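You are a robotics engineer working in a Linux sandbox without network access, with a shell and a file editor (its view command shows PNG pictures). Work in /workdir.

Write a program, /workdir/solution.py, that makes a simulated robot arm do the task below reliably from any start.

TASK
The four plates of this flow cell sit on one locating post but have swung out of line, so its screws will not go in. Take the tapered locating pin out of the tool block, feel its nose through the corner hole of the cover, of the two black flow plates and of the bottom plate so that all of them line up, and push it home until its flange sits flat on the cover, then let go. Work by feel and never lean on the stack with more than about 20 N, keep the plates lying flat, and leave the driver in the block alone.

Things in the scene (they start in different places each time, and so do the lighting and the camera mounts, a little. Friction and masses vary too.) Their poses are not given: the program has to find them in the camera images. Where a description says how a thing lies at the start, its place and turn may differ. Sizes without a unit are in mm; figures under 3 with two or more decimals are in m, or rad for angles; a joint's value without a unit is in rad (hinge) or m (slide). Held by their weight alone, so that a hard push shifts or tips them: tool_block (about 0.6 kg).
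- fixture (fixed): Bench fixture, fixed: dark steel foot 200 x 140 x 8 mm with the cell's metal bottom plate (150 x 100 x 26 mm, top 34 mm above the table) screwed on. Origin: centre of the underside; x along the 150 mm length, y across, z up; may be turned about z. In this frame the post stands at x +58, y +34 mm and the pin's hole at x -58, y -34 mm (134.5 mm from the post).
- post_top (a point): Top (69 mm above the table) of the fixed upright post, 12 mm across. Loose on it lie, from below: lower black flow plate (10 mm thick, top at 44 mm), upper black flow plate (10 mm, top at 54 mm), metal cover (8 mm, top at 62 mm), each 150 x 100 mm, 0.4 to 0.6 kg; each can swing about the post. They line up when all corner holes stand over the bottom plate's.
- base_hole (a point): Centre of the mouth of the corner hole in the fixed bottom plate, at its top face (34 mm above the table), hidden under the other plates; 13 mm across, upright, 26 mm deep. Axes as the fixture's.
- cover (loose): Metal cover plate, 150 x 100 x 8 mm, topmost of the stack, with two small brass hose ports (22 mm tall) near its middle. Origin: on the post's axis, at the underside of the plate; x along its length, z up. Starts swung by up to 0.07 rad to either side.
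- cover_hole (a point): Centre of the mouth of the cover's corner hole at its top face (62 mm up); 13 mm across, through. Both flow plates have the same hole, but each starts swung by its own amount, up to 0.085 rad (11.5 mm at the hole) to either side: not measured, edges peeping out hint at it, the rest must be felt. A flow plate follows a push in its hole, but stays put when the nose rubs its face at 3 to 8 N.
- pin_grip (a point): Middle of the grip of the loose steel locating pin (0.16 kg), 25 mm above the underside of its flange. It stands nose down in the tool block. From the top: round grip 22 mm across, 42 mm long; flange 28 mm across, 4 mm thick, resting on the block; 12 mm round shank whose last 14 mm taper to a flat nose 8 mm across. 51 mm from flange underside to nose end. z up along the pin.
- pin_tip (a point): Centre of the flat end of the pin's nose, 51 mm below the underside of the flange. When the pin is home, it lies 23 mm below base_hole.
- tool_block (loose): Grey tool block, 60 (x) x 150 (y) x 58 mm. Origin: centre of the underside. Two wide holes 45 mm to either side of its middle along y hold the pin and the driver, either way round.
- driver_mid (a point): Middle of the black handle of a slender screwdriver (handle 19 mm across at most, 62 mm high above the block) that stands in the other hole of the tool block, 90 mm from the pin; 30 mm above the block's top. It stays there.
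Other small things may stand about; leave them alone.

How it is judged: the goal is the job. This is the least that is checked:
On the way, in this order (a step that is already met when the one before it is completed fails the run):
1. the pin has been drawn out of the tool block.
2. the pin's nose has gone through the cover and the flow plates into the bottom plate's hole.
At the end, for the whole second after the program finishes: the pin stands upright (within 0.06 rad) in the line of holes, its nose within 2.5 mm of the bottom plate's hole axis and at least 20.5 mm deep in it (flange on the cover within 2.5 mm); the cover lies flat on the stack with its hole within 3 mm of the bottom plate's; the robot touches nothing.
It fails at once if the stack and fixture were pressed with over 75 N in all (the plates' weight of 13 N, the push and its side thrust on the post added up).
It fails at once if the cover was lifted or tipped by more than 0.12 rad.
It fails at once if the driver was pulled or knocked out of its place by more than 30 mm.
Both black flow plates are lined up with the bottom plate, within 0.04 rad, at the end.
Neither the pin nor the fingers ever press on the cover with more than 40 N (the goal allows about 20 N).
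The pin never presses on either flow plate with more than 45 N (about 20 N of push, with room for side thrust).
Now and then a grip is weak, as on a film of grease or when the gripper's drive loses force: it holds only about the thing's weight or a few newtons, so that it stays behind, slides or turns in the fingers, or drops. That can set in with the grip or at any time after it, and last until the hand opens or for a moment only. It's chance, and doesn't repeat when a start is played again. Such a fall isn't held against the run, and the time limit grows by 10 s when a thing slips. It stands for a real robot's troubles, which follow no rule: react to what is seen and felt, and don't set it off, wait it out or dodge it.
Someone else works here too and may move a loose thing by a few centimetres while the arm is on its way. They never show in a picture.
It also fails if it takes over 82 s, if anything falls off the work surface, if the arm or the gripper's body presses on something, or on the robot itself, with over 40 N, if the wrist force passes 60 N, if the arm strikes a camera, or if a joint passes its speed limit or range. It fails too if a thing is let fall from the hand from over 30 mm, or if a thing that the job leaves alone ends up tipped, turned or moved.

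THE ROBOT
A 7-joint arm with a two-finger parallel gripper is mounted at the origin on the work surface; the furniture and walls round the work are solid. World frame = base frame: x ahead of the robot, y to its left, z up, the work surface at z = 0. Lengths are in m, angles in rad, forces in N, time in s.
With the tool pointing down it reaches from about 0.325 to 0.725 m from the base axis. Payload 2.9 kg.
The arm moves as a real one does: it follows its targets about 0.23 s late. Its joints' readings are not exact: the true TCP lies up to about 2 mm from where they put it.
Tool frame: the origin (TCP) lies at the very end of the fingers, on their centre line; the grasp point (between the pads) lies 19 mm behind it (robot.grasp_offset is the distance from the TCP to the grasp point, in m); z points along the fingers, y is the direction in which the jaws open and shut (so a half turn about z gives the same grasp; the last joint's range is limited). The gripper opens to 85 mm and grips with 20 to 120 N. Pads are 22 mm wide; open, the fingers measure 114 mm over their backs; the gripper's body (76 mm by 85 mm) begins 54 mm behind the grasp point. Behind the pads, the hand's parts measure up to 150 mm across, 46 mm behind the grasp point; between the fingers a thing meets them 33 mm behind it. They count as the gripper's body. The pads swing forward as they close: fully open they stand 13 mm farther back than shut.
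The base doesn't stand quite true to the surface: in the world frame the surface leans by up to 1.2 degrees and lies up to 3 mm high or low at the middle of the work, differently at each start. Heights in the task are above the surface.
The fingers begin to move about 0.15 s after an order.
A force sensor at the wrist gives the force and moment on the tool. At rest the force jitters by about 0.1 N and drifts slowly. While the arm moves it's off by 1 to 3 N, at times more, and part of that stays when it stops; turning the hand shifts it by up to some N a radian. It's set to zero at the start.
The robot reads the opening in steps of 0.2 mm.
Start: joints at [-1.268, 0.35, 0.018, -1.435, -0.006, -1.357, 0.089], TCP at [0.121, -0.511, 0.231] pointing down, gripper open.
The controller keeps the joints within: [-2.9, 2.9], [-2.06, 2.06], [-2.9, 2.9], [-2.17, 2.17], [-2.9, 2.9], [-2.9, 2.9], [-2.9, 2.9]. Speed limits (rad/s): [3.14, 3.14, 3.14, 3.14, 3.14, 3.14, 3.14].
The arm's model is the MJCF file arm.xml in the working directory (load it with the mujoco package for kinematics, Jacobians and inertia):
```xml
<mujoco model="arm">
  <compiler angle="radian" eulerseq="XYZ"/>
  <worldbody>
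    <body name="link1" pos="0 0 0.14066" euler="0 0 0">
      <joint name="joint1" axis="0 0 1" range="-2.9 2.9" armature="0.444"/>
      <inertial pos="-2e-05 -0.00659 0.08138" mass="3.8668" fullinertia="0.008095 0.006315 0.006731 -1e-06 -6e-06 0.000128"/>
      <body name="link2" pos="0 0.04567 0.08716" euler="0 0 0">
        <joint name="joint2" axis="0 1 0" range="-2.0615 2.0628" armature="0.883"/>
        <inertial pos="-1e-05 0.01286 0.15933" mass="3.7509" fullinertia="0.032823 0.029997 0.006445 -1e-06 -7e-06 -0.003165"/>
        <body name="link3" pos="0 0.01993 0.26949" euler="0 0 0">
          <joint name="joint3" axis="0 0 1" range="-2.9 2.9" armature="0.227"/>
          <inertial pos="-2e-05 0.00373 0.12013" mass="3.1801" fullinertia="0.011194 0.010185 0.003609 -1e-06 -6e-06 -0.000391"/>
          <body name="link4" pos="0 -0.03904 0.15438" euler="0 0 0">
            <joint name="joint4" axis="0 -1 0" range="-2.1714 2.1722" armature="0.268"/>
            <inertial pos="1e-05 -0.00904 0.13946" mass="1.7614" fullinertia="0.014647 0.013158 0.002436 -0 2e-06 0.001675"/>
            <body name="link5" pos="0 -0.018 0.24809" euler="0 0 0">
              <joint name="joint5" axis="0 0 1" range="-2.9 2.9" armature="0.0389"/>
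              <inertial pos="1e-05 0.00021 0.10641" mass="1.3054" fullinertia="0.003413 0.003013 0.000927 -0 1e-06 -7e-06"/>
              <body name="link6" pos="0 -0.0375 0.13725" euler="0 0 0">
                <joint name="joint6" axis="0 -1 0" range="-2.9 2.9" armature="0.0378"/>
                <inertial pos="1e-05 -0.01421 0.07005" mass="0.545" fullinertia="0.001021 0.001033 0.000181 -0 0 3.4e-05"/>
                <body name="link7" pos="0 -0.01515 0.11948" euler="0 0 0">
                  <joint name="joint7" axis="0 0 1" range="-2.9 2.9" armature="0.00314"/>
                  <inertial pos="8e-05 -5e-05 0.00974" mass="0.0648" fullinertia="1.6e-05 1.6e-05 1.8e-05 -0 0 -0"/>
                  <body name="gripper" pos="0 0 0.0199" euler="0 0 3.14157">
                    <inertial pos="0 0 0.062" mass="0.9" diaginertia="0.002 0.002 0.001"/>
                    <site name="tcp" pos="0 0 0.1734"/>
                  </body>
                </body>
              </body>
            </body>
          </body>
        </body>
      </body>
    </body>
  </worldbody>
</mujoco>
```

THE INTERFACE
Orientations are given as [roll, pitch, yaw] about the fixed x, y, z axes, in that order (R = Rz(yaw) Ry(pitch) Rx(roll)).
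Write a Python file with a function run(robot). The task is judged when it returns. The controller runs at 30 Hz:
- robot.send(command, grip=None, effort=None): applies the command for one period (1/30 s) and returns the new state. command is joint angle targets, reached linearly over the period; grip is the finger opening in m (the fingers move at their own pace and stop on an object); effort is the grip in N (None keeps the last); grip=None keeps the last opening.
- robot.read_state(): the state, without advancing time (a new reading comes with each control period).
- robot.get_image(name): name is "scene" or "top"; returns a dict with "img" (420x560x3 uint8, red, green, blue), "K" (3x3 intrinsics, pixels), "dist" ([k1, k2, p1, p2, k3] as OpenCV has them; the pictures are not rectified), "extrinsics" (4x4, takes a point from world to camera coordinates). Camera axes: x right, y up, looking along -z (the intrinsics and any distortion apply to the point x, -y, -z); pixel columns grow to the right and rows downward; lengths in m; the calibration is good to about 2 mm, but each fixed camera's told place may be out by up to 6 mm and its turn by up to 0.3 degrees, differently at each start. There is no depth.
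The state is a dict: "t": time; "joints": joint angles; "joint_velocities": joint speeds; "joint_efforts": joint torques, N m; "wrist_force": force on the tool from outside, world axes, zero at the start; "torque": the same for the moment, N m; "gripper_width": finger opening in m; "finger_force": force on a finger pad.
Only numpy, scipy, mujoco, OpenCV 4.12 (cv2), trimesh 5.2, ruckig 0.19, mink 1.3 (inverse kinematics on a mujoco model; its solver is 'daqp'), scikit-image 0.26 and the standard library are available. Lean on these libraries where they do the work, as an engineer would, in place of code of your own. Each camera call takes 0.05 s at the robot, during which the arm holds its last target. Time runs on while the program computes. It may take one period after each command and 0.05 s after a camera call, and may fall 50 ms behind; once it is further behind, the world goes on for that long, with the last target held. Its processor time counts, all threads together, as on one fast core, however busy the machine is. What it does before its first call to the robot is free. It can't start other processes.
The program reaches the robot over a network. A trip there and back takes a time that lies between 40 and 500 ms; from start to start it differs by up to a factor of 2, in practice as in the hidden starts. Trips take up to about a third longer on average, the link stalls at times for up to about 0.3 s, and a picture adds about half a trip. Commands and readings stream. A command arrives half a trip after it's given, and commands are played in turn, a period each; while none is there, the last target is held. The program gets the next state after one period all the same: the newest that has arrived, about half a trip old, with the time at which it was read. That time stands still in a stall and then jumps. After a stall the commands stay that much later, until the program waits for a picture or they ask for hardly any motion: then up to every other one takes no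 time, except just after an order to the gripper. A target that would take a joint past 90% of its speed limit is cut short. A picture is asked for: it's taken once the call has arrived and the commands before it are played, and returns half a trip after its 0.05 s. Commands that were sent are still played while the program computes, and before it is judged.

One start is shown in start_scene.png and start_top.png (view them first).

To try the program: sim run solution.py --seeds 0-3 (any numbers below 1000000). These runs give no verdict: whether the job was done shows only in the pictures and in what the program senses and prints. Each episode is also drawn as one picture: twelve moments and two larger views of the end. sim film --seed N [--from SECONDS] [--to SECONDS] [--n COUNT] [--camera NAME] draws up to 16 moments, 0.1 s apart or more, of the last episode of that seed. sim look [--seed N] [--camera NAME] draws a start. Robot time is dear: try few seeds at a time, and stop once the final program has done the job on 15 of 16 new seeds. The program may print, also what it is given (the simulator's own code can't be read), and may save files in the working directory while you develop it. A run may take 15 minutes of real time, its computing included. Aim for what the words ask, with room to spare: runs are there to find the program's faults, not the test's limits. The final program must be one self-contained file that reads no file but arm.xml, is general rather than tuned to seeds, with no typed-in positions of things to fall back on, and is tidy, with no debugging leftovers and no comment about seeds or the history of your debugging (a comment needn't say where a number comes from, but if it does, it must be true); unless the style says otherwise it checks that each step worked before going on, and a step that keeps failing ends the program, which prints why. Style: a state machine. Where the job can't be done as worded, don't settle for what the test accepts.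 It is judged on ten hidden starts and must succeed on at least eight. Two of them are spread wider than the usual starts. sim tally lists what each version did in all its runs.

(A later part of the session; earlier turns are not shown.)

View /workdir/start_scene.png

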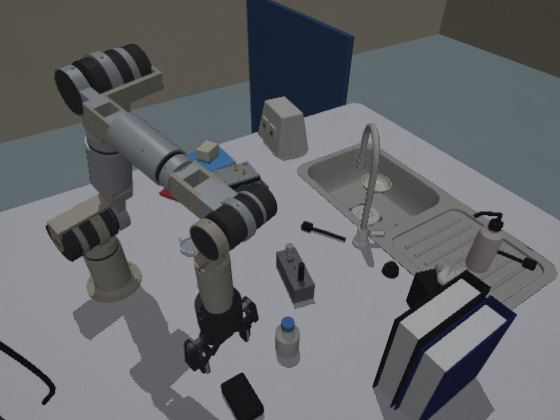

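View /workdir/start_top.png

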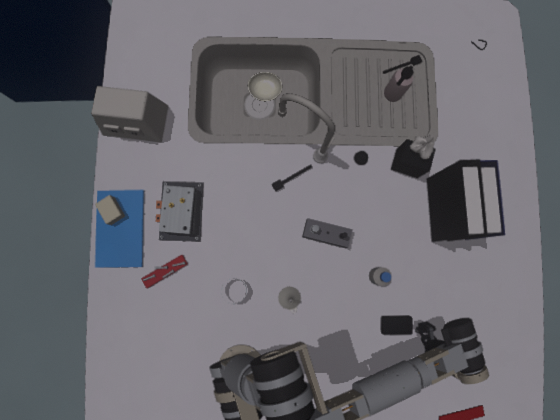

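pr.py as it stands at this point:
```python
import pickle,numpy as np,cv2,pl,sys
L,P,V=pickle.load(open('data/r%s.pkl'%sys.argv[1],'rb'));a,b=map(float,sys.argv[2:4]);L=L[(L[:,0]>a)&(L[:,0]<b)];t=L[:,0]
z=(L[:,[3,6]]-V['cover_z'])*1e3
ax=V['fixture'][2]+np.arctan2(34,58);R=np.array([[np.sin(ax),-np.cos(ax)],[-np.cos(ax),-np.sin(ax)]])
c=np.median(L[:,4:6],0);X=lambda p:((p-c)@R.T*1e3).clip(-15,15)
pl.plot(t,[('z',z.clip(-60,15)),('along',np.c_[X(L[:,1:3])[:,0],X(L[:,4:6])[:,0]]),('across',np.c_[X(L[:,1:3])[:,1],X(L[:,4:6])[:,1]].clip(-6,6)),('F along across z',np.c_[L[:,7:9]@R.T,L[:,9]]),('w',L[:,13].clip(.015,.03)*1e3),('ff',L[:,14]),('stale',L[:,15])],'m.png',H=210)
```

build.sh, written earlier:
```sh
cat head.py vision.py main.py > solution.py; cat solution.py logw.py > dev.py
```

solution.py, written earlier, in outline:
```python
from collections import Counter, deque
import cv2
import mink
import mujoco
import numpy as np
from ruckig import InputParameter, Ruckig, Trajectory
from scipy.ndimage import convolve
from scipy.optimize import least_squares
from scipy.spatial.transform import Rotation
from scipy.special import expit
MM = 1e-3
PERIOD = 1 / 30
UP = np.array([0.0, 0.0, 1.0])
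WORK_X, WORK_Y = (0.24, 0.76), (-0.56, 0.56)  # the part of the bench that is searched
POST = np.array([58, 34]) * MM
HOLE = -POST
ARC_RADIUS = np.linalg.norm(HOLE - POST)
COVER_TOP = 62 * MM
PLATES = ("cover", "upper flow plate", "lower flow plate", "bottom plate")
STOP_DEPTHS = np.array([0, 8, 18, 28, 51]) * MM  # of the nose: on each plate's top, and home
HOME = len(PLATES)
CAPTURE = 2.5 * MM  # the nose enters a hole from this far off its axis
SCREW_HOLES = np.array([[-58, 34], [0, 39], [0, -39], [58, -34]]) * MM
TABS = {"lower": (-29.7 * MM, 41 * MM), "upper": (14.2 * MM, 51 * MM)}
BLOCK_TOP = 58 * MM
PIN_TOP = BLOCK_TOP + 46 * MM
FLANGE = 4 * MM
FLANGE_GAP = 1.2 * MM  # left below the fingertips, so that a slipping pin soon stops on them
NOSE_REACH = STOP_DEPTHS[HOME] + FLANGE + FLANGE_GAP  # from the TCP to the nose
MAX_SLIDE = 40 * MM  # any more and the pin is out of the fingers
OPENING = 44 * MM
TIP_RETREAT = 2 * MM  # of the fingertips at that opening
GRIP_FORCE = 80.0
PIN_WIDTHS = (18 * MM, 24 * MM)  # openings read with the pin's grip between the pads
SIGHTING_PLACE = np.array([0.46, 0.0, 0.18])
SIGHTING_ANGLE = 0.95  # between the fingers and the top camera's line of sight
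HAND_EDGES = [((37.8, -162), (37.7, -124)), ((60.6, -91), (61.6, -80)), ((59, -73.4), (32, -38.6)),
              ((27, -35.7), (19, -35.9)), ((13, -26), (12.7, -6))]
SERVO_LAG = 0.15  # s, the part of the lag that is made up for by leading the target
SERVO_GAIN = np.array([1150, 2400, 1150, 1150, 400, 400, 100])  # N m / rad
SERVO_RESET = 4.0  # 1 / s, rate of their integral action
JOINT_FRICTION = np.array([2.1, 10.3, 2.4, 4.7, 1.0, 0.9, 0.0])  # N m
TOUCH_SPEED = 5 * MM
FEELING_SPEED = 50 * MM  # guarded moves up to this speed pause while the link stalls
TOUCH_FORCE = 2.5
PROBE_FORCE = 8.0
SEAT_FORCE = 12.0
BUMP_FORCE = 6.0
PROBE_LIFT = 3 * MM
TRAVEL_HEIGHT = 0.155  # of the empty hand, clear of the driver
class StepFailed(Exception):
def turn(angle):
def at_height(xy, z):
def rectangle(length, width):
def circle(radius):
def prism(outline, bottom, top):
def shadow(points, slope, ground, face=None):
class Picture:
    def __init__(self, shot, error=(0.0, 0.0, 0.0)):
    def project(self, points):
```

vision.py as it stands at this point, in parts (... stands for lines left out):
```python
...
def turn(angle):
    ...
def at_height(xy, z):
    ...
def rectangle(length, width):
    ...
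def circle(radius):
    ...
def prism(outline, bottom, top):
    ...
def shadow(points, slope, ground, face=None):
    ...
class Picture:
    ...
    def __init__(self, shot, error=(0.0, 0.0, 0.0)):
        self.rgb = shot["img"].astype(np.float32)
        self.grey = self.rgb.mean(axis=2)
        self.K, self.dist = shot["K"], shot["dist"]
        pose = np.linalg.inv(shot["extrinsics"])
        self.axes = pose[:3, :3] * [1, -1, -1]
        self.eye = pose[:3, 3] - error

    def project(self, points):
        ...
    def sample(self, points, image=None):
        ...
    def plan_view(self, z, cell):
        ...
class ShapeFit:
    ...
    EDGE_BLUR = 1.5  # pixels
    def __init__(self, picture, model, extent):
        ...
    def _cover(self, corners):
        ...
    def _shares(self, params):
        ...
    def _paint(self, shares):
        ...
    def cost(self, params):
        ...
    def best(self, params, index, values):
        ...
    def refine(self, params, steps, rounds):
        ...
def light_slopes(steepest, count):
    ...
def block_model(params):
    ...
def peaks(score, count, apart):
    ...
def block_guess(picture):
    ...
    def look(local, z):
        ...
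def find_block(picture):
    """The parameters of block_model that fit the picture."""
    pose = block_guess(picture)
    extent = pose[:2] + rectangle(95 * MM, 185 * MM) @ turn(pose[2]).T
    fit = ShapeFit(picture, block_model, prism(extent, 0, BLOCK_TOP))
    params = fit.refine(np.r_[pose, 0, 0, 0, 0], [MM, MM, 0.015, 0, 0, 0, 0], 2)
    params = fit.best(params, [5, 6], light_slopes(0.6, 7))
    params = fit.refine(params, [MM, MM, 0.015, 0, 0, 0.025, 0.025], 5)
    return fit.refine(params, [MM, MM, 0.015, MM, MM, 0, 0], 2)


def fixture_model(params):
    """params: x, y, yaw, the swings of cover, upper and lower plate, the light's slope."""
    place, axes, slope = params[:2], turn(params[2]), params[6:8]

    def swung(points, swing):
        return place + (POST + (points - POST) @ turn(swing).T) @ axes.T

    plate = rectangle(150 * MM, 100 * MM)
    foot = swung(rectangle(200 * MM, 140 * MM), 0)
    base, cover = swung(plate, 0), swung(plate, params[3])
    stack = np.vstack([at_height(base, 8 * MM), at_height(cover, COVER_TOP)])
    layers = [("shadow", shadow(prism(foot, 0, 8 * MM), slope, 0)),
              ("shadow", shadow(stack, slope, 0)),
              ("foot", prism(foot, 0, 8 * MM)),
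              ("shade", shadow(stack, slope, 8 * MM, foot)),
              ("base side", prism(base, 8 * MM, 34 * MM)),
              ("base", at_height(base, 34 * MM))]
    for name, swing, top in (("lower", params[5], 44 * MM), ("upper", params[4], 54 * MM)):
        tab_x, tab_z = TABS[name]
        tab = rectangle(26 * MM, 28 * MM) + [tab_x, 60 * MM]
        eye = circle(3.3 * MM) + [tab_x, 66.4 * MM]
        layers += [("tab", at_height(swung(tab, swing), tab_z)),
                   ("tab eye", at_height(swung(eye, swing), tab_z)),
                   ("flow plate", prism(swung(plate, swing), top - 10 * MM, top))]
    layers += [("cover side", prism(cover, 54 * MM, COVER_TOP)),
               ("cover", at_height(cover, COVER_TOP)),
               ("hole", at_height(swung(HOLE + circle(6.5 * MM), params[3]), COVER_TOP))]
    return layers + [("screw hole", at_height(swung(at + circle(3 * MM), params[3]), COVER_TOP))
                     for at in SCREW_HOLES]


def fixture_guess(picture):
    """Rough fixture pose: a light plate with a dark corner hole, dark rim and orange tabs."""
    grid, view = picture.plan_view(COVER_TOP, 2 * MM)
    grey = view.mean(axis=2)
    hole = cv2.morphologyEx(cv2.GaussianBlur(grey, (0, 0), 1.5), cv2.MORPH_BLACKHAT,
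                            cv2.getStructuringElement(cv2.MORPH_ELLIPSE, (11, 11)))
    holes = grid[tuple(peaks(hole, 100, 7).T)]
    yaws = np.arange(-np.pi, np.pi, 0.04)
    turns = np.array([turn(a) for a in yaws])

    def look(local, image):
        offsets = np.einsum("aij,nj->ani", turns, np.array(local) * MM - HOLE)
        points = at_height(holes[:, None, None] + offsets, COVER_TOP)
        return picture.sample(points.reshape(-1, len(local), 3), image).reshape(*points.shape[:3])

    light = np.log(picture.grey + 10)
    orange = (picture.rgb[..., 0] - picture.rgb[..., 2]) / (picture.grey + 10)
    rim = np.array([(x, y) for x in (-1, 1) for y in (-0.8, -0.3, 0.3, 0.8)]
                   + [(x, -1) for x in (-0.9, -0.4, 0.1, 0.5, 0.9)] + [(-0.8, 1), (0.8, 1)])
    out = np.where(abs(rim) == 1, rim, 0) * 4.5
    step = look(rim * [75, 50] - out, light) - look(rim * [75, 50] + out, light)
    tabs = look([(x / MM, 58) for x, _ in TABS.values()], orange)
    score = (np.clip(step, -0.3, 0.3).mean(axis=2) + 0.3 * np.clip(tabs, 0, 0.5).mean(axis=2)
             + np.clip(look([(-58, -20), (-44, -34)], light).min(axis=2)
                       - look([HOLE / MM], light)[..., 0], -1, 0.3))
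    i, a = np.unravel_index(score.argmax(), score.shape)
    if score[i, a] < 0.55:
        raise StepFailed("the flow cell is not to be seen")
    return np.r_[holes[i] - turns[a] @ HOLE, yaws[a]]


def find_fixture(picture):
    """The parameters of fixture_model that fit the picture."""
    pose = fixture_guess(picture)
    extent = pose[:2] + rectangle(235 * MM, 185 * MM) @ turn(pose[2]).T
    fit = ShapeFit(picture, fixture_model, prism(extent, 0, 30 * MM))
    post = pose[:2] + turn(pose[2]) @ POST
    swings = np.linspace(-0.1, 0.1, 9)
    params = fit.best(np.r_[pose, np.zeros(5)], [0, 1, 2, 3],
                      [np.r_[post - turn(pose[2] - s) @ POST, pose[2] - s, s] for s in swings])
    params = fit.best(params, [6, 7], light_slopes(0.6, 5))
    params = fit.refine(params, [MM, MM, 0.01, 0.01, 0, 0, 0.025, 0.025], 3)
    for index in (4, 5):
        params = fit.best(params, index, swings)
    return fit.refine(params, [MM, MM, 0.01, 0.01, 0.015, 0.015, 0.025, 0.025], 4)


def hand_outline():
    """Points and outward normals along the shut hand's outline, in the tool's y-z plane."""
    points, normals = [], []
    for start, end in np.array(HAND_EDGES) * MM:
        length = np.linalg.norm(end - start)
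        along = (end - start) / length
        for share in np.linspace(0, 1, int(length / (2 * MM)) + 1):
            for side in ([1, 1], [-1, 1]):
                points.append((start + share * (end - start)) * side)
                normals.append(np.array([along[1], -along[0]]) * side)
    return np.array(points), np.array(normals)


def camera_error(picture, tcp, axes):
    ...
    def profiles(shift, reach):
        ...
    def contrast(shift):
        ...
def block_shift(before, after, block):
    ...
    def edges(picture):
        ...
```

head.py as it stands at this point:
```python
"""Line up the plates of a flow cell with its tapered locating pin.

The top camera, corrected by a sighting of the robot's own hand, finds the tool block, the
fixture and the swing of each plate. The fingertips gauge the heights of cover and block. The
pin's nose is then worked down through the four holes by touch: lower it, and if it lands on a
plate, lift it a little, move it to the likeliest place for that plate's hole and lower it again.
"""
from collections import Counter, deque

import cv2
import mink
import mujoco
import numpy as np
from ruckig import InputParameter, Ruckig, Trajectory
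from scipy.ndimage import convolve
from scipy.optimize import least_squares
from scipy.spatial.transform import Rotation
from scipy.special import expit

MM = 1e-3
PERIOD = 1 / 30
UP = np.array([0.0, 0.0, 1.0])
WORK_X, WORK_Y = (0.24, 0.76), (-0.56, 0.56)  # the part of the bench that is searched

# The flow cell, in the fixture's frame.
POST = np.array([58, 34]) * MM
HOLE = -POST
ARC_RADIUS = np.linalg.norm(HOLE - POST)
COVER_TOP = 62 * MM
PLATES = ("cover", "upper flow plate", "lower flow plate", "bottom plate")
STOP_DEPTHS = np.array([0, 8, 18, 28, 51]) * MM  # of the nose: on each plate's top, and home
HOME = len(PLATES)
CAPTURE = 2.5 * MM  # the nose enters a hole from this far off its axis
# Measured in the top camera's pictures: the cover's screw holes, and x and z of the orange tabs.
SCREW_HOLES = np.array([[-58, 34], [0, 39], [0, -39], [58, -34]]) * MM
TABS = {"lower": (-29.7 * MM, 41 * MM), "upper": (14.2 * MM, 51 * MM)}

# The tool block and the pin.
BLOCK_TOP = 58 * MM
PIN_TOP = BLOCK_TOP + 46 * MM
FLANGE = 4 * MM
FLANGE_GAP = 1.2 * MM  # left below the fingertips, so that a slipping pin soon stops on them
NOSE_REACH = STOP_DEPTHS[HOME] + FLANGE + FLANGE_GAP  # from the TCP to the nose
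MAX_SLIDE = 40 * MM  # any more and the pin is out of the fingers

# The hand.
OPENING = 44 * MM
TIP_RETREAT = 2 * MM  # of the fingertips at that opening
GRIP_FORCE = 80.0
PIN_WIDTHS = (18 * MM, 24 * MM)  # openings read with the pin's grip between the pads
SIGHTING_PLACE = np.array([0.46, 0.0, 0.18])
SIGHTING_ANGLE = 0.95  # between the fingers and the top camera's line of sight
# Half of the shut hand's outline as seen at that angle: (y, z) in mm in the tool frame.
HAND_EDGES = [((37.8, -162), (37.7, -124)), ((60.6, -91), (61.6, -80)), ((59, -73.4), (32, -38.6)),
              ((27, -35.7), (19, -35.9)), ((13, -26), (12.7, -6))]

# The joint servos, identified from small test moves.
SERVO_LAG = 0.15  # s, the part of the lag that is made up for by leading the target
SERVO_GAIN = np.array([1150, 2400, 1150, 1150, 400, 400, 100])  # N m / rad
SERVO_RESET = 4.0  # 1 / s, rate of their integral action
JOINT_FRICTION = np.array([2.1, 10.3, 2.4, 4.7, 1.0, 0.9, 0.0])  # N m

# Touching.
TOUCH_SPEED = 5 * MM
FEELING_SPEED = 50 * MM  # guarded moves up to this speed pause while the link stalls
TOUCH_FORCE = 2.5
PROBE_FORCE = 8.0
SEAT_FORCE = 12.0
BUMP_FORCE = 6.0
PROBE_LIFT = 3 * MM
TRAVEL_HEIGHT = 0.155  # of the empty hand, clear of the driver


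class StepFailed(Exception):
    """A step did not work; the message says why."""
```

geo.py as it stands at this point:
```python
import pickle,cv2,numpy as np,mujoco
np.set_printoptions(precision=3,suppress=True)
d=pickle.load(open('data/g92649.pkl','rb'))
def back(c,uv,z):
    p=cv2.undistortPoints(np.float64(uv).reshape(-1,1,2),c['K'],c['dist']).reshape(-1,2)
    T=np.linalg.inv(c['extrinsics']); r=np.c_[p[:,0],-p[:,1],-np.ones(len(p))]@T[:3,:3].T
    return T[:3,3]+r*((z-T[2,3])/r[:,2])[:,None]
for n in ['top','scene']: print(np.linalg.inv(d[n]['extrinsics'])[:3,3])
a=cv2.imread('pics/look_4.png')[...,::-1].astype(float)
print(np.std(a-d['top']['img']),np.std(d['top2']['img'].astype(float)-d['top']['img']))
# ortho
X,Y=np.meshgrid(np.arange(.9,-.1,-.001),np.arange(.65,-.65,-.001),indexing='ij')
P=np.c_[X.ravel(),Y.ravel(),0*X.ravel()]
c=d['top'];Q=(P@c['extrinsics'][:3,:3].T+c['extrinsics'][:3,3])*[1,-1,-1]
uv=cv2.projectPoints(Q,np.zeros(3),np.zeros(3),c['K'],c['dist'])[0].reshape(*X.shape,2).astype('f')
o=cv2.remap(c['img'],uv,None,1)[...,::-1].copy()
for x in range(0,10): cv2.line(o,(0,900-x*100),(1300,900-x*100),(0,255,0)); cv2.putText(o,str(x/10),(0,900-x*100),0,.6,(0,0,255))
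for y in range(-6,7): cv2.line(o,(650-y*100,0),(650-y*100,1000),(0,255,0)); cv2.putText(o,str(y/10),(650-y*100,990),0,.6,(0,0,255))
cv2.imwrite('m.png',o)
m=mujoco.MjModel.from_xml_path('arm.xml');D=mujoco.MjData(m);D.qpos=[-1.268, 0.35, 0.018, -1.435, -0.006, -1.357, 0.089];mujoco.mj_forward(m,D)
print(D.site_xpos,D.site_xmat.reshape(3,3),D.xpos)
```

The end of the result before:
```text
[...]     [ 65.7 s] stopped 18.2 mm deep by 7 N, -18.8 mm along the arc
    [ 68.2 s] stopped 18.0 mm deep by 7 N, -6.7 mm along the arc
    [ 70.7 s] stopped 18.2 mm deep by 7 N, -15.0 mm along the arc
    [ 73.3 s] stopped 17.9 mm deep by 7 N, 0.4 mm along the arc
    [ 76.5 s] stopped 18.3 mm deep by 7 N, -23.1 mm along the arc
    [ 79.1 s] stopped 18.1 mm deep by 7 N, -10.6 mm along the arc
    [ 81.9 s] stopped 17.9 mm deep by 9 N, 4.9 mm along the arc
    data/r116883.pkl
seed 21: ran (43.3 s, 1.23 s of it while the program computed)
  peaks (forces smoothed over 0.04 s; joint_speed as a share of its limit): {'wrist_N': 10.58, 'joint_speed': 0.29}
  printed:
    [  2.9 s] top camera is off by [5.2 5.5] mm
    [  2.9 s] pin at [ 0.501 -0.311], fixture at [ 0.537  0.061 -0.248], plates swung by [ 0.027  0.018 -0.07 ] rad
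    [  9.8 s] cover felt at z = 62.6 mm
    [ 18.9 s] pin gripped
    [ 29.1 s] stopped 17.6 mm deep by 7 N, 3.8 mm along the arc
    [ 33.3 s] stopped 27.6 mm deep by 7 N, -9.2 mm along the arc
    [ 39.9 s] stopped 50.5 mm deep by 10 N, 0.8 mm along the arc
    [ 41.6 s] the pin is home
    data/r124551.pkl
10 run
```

```bash
cd /workdir; python pr.py 116883 28 82; cat > tf.py <<'E'
import pickle,sys
from solution import *
import solution as S
np.set_printoptions(precision=3,suppress=True,linewidth=200)
L,P,V=pickle.load(open('data/r%s.pkl'%sys.argv[1],'rb'))
pic=Picture(P[0][1],V['camera_error']);p=V['fixture'];print(p)
fit=ShapeFit(pic,fixture_model,prism(p[:2]+rectangle(.235,.185)@turn(p[2]).T,0,.03))
z=lambda a:cv2.resize(np.uint8((a.reshape(*fit.shape,3)[...,::-1]*1.8).clip(0,255)),None,fx=9,fy=9,interpolation=0)
sh=fit._shares(p);fit._paint(sh);cv2.imwrite('m2.png',np.hstack([z(fit.seen),z(sh@fit.colours)]))
for i in (4,5):
    c=[]
    for s in np.arange(-.2,.21,.02): q=p.copy();q[i]=s;c.append(fit.cost(q))
    print(np.array(c))
E
python tf.py 116883; sim film --seed 20 --from 30 --to 82 --n 8 --camera top
```

View /workdir/m.png

View /workdir/m2.png

```text
[ 0.577  0.184  0.019  0.041  0.104 -0.081  0.386  0.837]
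[0.494 0.48  0.464 0.449 0.436 0.427 0.423 0.424 0.426 0.431 0.435 0.434 0.428 0.414 0.403 0.397 0.4   0.408 0.416 0.423 0.431]
[0.458 0.446 0.436 0.425 0.413 0.403 0.397 0.391 0.391 0.4   0.412 0.412 0.41  0.406 0.402 0.404 0.412 0.418 0.42  0.421 0.42 ]
picture: /workdir/pics/part_0_20.png
```

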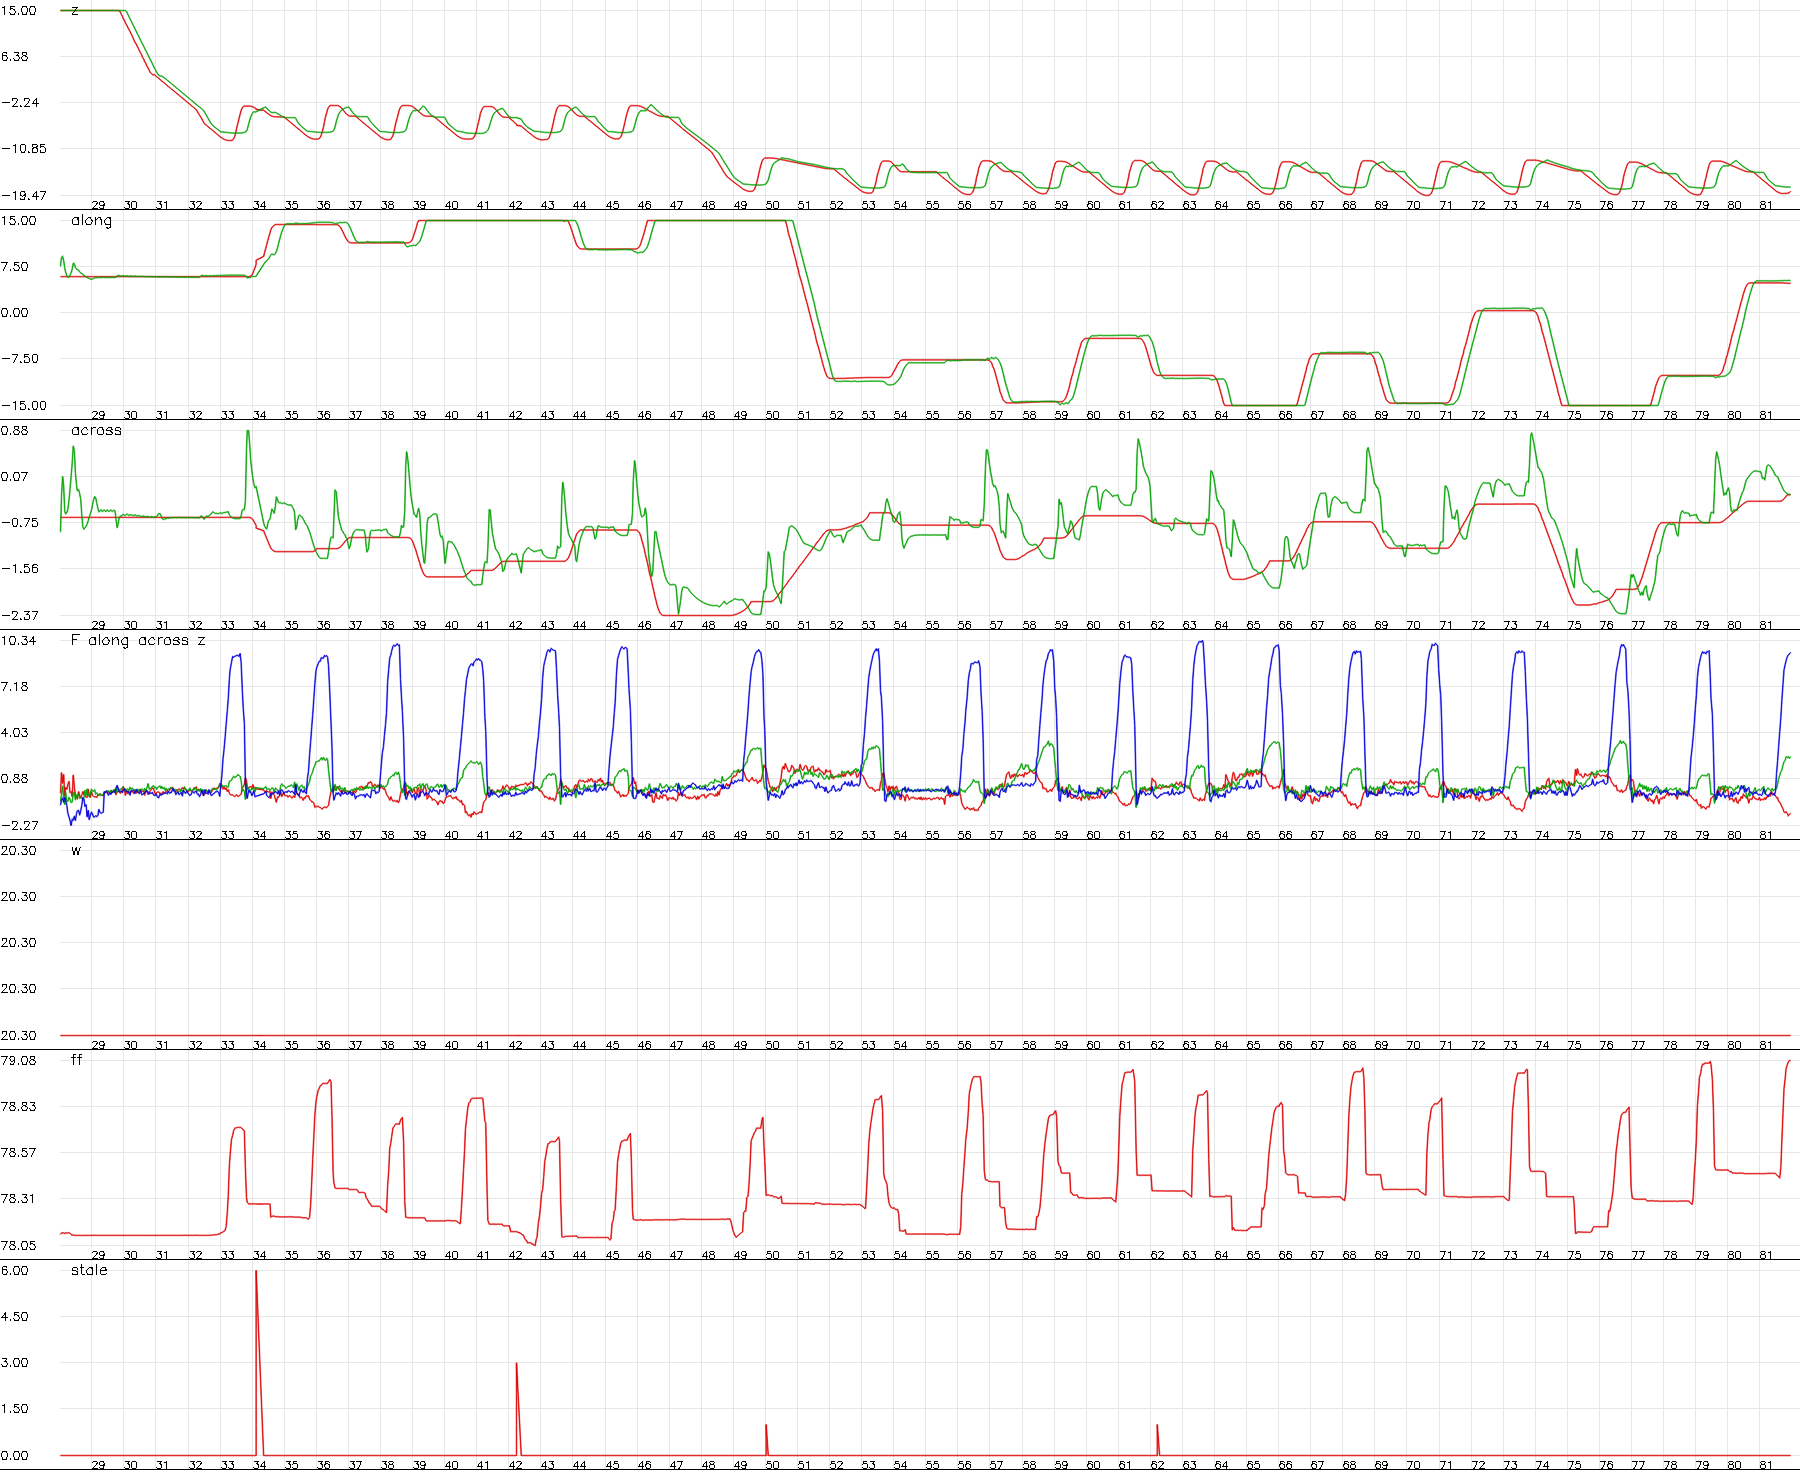

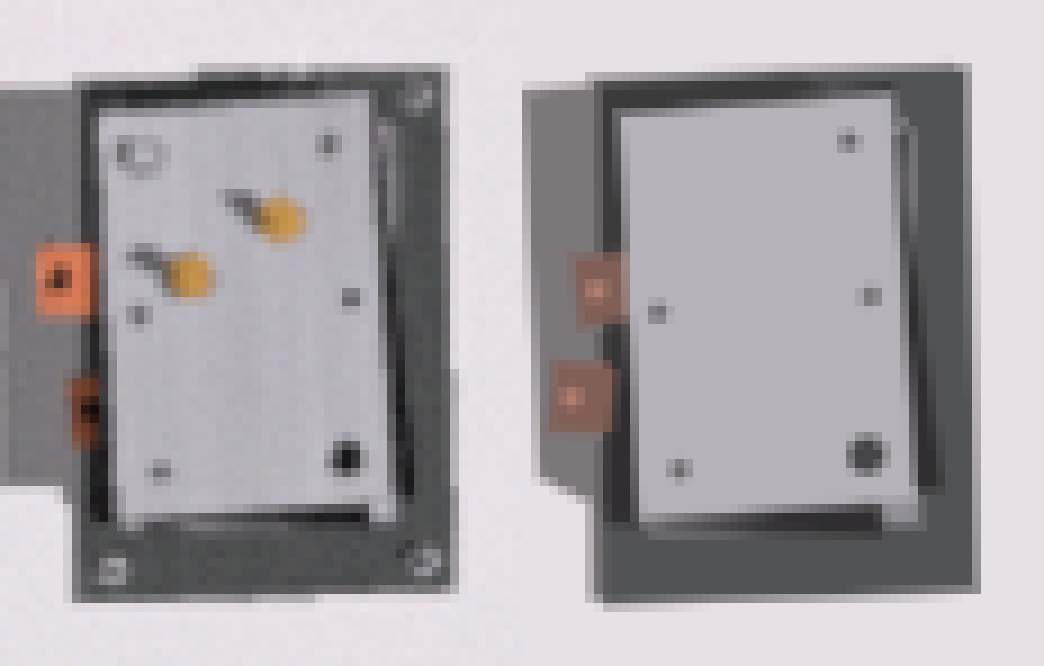

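```bash
cd /workdir; python - <<'E'
s=open('vision.py').read()
s=s.replace('''("tab", at_height(swung(tab, swing), tab_z))''','''(f"{name} tab", at_height(swung(tab, swing), tab_z))''').replace('''("tab eye", at''','''(f"{name} tab's eye", at''')
s=s.replace('''        self.K, self.dist =''','''        red, blue = self.rgb[..., 0], self.rgb[..., 2]
        self.orange = (red - blue) / (red + blue + 6)  # much the same in light and in shadow
        self.K, self.dist =''')
s=s.replace('''    orange = (picture.rgb[..., 0] - picture.rgb[..., 2]) / (picture.grey + 10)
''','').replace("TABS.values()], orange)","TABS.values()], picture.orange)").replace("0.3 * np.clip(tabs, 0, 0.5)","0.5 * np.clip(tabs, 0, 0.3)")
s=s.replace('''def fixture_model(params):
    """params: x, y, yaw, the swings of cover, upper and lower plate, the light's slope."""
    place, axes, slope = params[:2], turn(params[2]), params[6:8]

    def swung(points, swing):
        return place + (POST + (points - POST) @ turn(swing).T) @ axes.T

''','''def plate_to_world(fixture, points, swing):
    """World x, y of points on a plate that is swung about the post."""
    return fixture[:2] + (POST + (points - POST) @ turn(swing).T) @ turn(fixture[2]).T


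def fixture_model(params):
    """params: x, y, yaw, the swings of cover, upper and lower plate, the light's slope."""
    swung, slope = partial(plate_to_world, params), params[6:8]
''')
s=s.replace('''def find_fixture(picture):''','''def swing_guess(picture, fixture, plate):
    """A flow plate's rough swing, from where the orange of its tab ends."""
    tab_x, tab_z = TABS[plate]
    spots = np.array([[(tab_x + x * MM, y * MM) for x in range(-10, 11, 2)]
                      for y in (70.5, 72, 76, 77.5)])

    def edge(swing):
        orange = picture.sample(at_height(plate_to_world(fixture, spots, swing), tab_z), picture.orange)
        return orange[:2].sum() - orange[2:].sum()

    return max(np.linspace(-0.1, 0.1, 41), key=edge)


def find_fixture(picture):''')
a=s.index("    params = fit.best(params, [6, 7]");b=s.index("def hand_outline")
s=s[:a]+'''    params[4:6] = [swing_guess(picture, params, plate) for plate in ("upper", "lower")]
    params = fit.best(params, [6, 7], light_slopes(0.75, 6))
    params = fit.refine(params, [MM, MM, 0.01, 0.01, 0, 0, 0.025, 0.025], 4)
    params[4:6] = [swing_guess(picture, params, plate) for plate in ("upper", "lower")]
    return fit.refine(params, [MM, MM, 0.01, 0.01, 0.015, 0.015, 0.025, 0.025], 3)


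'''+s[b:]
s=s.replace("light_slopes(0.6, 7)","light_slopes(0.8, 9)")
open('vision.py','w').write(s)
s=open('head.py').read().replace("from collections import Counter, deque\n","from collections import Counter, deque\nfrom functools import partial\n");open('head.py','w').write(s)
E
sh build.sh; mkdir -p looks; time (for s in $(seq 100 179); do f=$(sim look --seed $s --camera top | cut -d' ' -f2); mv $f looks/$s.png; done); ls looks | wc -l
cat > cal.py <<'E'
import pickle,glob,cv2,numpy as np
c=pickle.load(open('data/g92649.pkl','rb'))['top'];K,D=c['K'],c['dist'];F=np.diag([1,-1,-1,1.])
T=np.linalg.inv(c['extrinsics']);sift=cv2.SIFT_create(contrastThreshold=.01)
def feat(im):
    g=cv2.resize(cv2.cvtColor(im,7),None,fx=2,fy=2,interpolation=2);k,d=sift.detectAndCompute(g,None);return (np.array([p.pt for p in k])+.5)/2-.5,d
p0,d0=feat(c['img']);p=cv2.undistortPoints(p0[:,None],K,D)[:,0];r=np.c_[p[:,0],-p[:,1],-np.ones(len(p))]@T[:3,:3].T;W=T[:3,3]-r*(T[2,3]/r[:,2])[:,None]
out={}
for f in sorted(glob.glob('looks/*.png')):
    im=cv2.imread(f)[...,::-1].copy();p1,d1=feat(im)
    m=[a for a,b in cv2.BFMatcher().knnMatch(d0,d1,2) if a.distance<.8*b.distance and np.linalg.norm(p0[a.queryIdx]-p1[a.trainIdx])<40]
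    ok,rv,tv,inl=cv2.solvePnPRansac(W[[a.queryIdx for a in m]],p1[[a.trainIdx for a in m]],K,D,reprojectionError=.8,iterationsCount=500,flags=cv2.SOLVEPNP_SQPNP)
    E=np.eye(4);E[:3,:3]=cv2.Rodrigues(rv)[0];E[:3,3]=tv[:,0];E=F@E
    out[f[6:-4]]=dict(img=im,K=K,dist=D,extrinsics=E)
print(np.std([np.linalg.inv(v['extrinsics'])[:3,3] for v in out.values()],0))
for f in sorted(glob.glob('data/r*.pkl')): out[f[5:-4]]=pickle.load(open(f,'rb'))[1][0][1]
pickle.dump(out,open('data/all.pkl','wb'))
E
python cal.py
cat > ta.py <<'E'
import pickle
from multiprocessing import Pool
from solution import *
np.set_printoptions(precision=3,suppress=True,linewidth=200)
A=pickle.load(open('data/all.pkl','rb'))
def one(k):
    P=Picture(A[k])
    try: f=find_fixture(P);b=find_block(P)
    except StepFailed as e: return k,str(e)
    g=[swing_guess(P,f,n) for n in ('upper','lower')]
    im=cv2.resize(np.uint8((P.rgb[...,::-1]*1.5).clip(0,255)),None,fx=4,fy=4,interpolation=1)
    for n,c in fixture_model(f)+block_model(b):
        if n in('upper tab','lower tab','hole','top','pin'): cv2.polylines(im,[np.int32(((P.project(c)+.5)*4-.5)*8)],True,(0,255,0),1,16,3)
    cut=lambda p,w,h:cv2.getRectSubPix(im,(w,h),tuple(P.project(np.r_[p[:2],.05])*4))
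    return k,f,b,g,np.vstack([cut(f,220,260),cut(b,220,130)])
R=Pool(4).map(one,list(A));ims=[]
for r in R:
    if len(r)==2: print(r);continue
    k,f,b,g,im=r;cv2.putText(im,k,(0,12),0,.5,(0,0,255));ims.append(im)
    if abs(f[4:6]-g).max()>.018 or abs(f[4:6]).max()>.09 or abs(f[3])>.075 or np.hypot(*b[3:5])>.002: print(k,f,np.array(g),b[3:5]*1e3,b[5:])
R=[r for r in R if len(r)>2];F=np.array([r[1] for r in R]);B=np.array([r[2] for r in R]);print(F.min(0),F.max(0),B.min(0),B.max(0),sep='\n')
d=F[:,4:6]-[r[3] for r in R];print(d.mean(0),d.std(0))
ims+=[ims[0]*0]*36
for j in range(3): cv2.imwrite('s%d.png'%j,np.vstack([np.hstack(ims[j*36+i*9:j*36+i*9+9]) for i in range(4)]))
E
OMP_NUM_THREADS=1 python ta.py
```

```text
80
[0.08588197 0.04604816 0.03076911]
101 [ 0.637  0.086  0.018  0.057  0.044 -0.011 -0.458 -0.292] [ 0.055 -0.01 ] [ 4.123 -0.859] [-0.2    0.315]
102 [ 0.63   0.097 -0.136  0.07  -0.032  0.016 -0.377 -0.216] [-0.03  0.01] [3.363 3.308] [-0.378 -0.293]
103 [ 0.563  0.057  0.2   -0.04   0.026  0.017 -0.46   0.226] [0.04 0.02] [3.888 0.554] [0.24  0.136]
106 [ 0.568  0.13   0.039 -0.096 -0.013 -0.026  0.832 -0.386] [ 0.01  -0.015] [-1.628  3.254] [ 0.793 -0.334]
107 [ 0.48   0.067  0.142  0.058 -0.046  0.093 -0.337 -0.162] [-0.025  0.095] [0.778 2.196] [-0.309 -0.164]
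110 [ 0.538  0.214 -0.032  0.032 -0.025  0.045 -0.524 -0.8  ] [-0.015  0.045] [4.843 0.887] [-0.459 -0.779]
111 [ 0.521  0.161  0.094  0.064  0.053  0.09   0.975 -0.04 ] [0.07 0.1 ] [-2.011 -0.328] [ 0.798 -0.024]
112 [ 0.599  0.103 -0.298 -0.006 -0.054 -0.098  0.396  0.358] [-0.045 -0.1  ] [ 1.631 -2.768] [ 0.013 -0.453]
117 [ 0.52   0.141 -0.082  0.05  -0.021 -0.008  0.852 -0.887] [0.01  0.005] [-1.312  0.017] [0.439 0.522]
118 [ 0.554  0.044 -0.182  0.021  0.055  0.088 -0.464 -0.158] [0.07  0.085] [ 3.297 -0.07 ] [-0.009 -0.209]
119 [ 0.605  0.165 -0.227 -0.007  0.038 -0.075 -0.218 -0.182] [ 0.065 -0.085] [ 1.703 -0.061] [-0.118  0.043]
121 [ 0.498  0.119  0.04   0.01  -0.02  -0.041  0.457  0.42 ] [-0.025 -0.05 ] [ 0.275 -2.482] [ 0.266 -0.213]
126 [ 0.542  0.096  0.259  0.008 -0.038  0.091 -0.367 -0.494] [-0.035  0.095] [ 3.232 -1.38 ] [-0.12  -0.241]
130 [ 0.592  0.16  -0.086  0.017  0.064  0.011 -0.305  0.423] [0.07 0.01] [ 3.17  -1.313] [-0.005  0.357]
('132', 'the flow cell is not to be seen')
('133', 'the flow cell is not to be seen')
134 [ 0.523  0.092  0.172 -0.065  0.106  0.087  0.698  0.512] [0.1   0.085] [-1.482 -0.449] [-0.982 -0.509]
135 [ 0.602  0.225  0.267 -0.013 -0.051 -0.002  0.044 -0.716] [-0.06  0.  ] [1.278 1.911] [ 0.031 -0.652]
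137 [ 0.584  0.183  0.066  0.001  0.04  -0.024  0.112 -0.273] [ 0.065 -0.02 ] [ 0.705 -0.593] [ 0.034 -0.223]
139 [ 0.556  0.086 -0.262 -0.038 -0.055 -0.044 -0.382  0.126] [-0.045 -0.04 ] [4.944 1.405] [ 0.259 -0.152]
('140', 'no tool block with the pin in it is to be seen')
142 [ 0.612  0.104  0.288 -0.026  0.061 -0.047  0.381  0.475] [ 0.055 -0.045] [-1.211 -2.594] [-0.288 -0.121]
143 [ 0.528  0.058  0.088  0.077  0.054 -0.06  -0.147 -0.198] [ 0.06  -0.065] [ 3.149 -0.16 ] [ 0.172 -0.184]
145 [ 0.598  0.05  -0.259  0.077 -0.006  0.066 -0.773 -0.225] [-0.025  0.05 ] [1.252 2.539] [-0.373  0.241]
148 [ 0.521  0.175  0.113  0.036 -0.022 -0.111  0.562  0.414] [-0.005 -0.1  ] [-0.451  2.829] [-0.784  0.253]
149 [ 0.555  0.211  0.115 -0.027 -0.055  0.034 -0.468 -0.386] [-0.09   0.065] [3.398 3.82 ] [-0.235 -0.087]
151 [ 0.667  0.036  0.067  0.058  0.084  0.068 -0.535 -0.812] [0.07  0.065] [2.026 1.267] [ 0.791 -0.155]
155 [ 0.502  0.088  0.058 -0.026  0.058  0.082 -0.498 -0.219] [0.06  0.075] [3.112 0.097] [-0.218  0.043]
158 [ 0.601  0.174  0.043 -0.049 -0.053  0.096 -0.063  0.169] [-0.04  0.09] [1.773 0.108] [-0.008 -0.201]
159 [ 0.575  0.023 -0.136  0.012 -0.093  0.062 -0.404  0.442] [-0.09  0.06] [ 1.19 -1.01] [-0.046  0.15 ]
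160 [ 0.611  0.031  0.076 -0.003  0.044 -0.041 -0.469 -0.388] [ 0.02  -0.045] [ 4.201 -0.615] [-0.206 -0.07 ]
161 [ 0.544  0.106 -0.166  0.018  0.063 -0.027 -0.498  0.385] [ 0.065 -0.02 ] [ 3.205 -0.733] [-0.495  0.17 ]
162 [ 0.613  0.041  0.162 -0.011  0.082 -0.034 -0.99  -0.507] [ 0.085 -0.02 ] [4.943 2.76 ] [-1.154 -0.049]
165 [ 0.533  0.169  0.241  0.077  0.069  0.069 -0.136 -0.27 ] [0.085 0.08 ] [ 2.076 -2.837] [ 0.039 -0.294]
166 [ 0.545  0.108 -0.167 -0.068  0.081 -0.069 -0.373  0.164] [ 0.065 -0.065] [ 4.285 -0.134] [-0.346  0.195]
168 [ 0.618  0.169  0.185 -0.049  0.072  0.006  0.369  0.893] [0.06 0.01] [-0.87  -2.707] [0.127 0.856]
170 [ 0.543  0.204  0.255 -0.036  0.076 -0.077 -0.368 -0.48 ] [ 0.085 -0.075] [ 2.72  -0.323] [0.172 0.012]
171 [ 0.583  0.184 -0.145  0.045  0.108  0.016 -0.435  0.045] [0.1  0.02] [0.325 1.308] [-0.665 -0.13 ]
172 [ 0.569  0.096 -0.14  -0.045 -0.062 -0.028 -0.481  0.432] [-0.06  -0.025] [ 2.089 -1.568] [-0.181  0.209]
173 [ 0.545  0.041 -0.024  0.036 -0.064 -0.115  0.599  0.498] [-0.065 -0.1  ] [-2.36  -2.645] [0.005 0.169]
174 [ 0.66   0.127 -0.1    0.032  0.09   0.05  -0.652 -0.472] [0.07  0.065] [ 5.306 -1.353] [ 0.012 -0.818]
176 [ 0.621  0.141  0.202  0.091  0.044 -0.052 -0.419 -0.289] [ 0.055 -0.045] [ 1.74 -2.76] [-0.214 -0.248]
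177 [ 0.643  0.021 -0.007  0.024 -0.061  0.018  0.127  0.995] [-0.095  0.04 ] [ 3.987 -1.007] [-0.241 -0.241]
178 [0.639 0.068 0.123 0.054 0.134 0.075 1.238 0.302] [0.1  0.08] [ 2.724 -2.253] [-0.196  0.105]
179 [ 0.507  0.06  -0.246  0.023 -0.067  0.081 -0.42   0.342] [-0.03  0.09] [ 5.059 -0.381] [0.028 0.409]
r101737 [ 0.603  0.114 -0.089  0.066  0.041  0.067 -0.19  -0.062] [0.065 0.075] [0.297 0.046] [-0.159  0.113]
r110330 [ 0.55   0.13  -0.217  0.069 -0.019  0.069 -0.115  0.249] [0.   0.07] [-0.001 -1.217] [0.097 0.175]
r116883 [ 0.576  0.177  0.02   0.041 -0.044  0.09   0.394  0.855] [-0.035  0.1  ] [-1.395 -0.32 ] [0.389 0.894]
r85137 [ 0.588  0.194 -0.247 -0.07   0.037  0.009  0.111 -0.083] [0.055 0.015] [-2.364  0.509] [ 0.19  -0.066]
r86775 [ 0.605  0.06   0.222 -0.004 -0.079  0.039 -0.155 -0.067] [-0.06   0.045] [-1.799 -0.453] [0.252 0.164]
r88397 [ 0.621  0.087 -0.248  0.022 -0.048 -0.07  -0.044 -0.538] [-0.03  -0.065] [-0.693 -0.121] [-0.031 -0.514]
r89725 [ 0.603  0.093 -0.083 -0.057  0.023  0.021 -0.203 -0.123] [0.045 0.03 ] [ 0.213 -0.547] [-0.177 -0.018]
[ 0.48   0.006 -0.298 -0.096 -0.093 -0.115 -0.99  -1.156]
[0.667 0.225 0.288 0.091 0.134 0.096 1.238 0.995]
[ 0.344 -0.402  0.066 -0.002 -0.003 -1.154 -1.175]
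[ 0.616 -0.111  6.3    0.005  0.004  1.148  0.894]
[-0.005 -0.003] [0.013 0.007]

real	7m37.428s
user	0m3.992s
sys	0m1.475s
```

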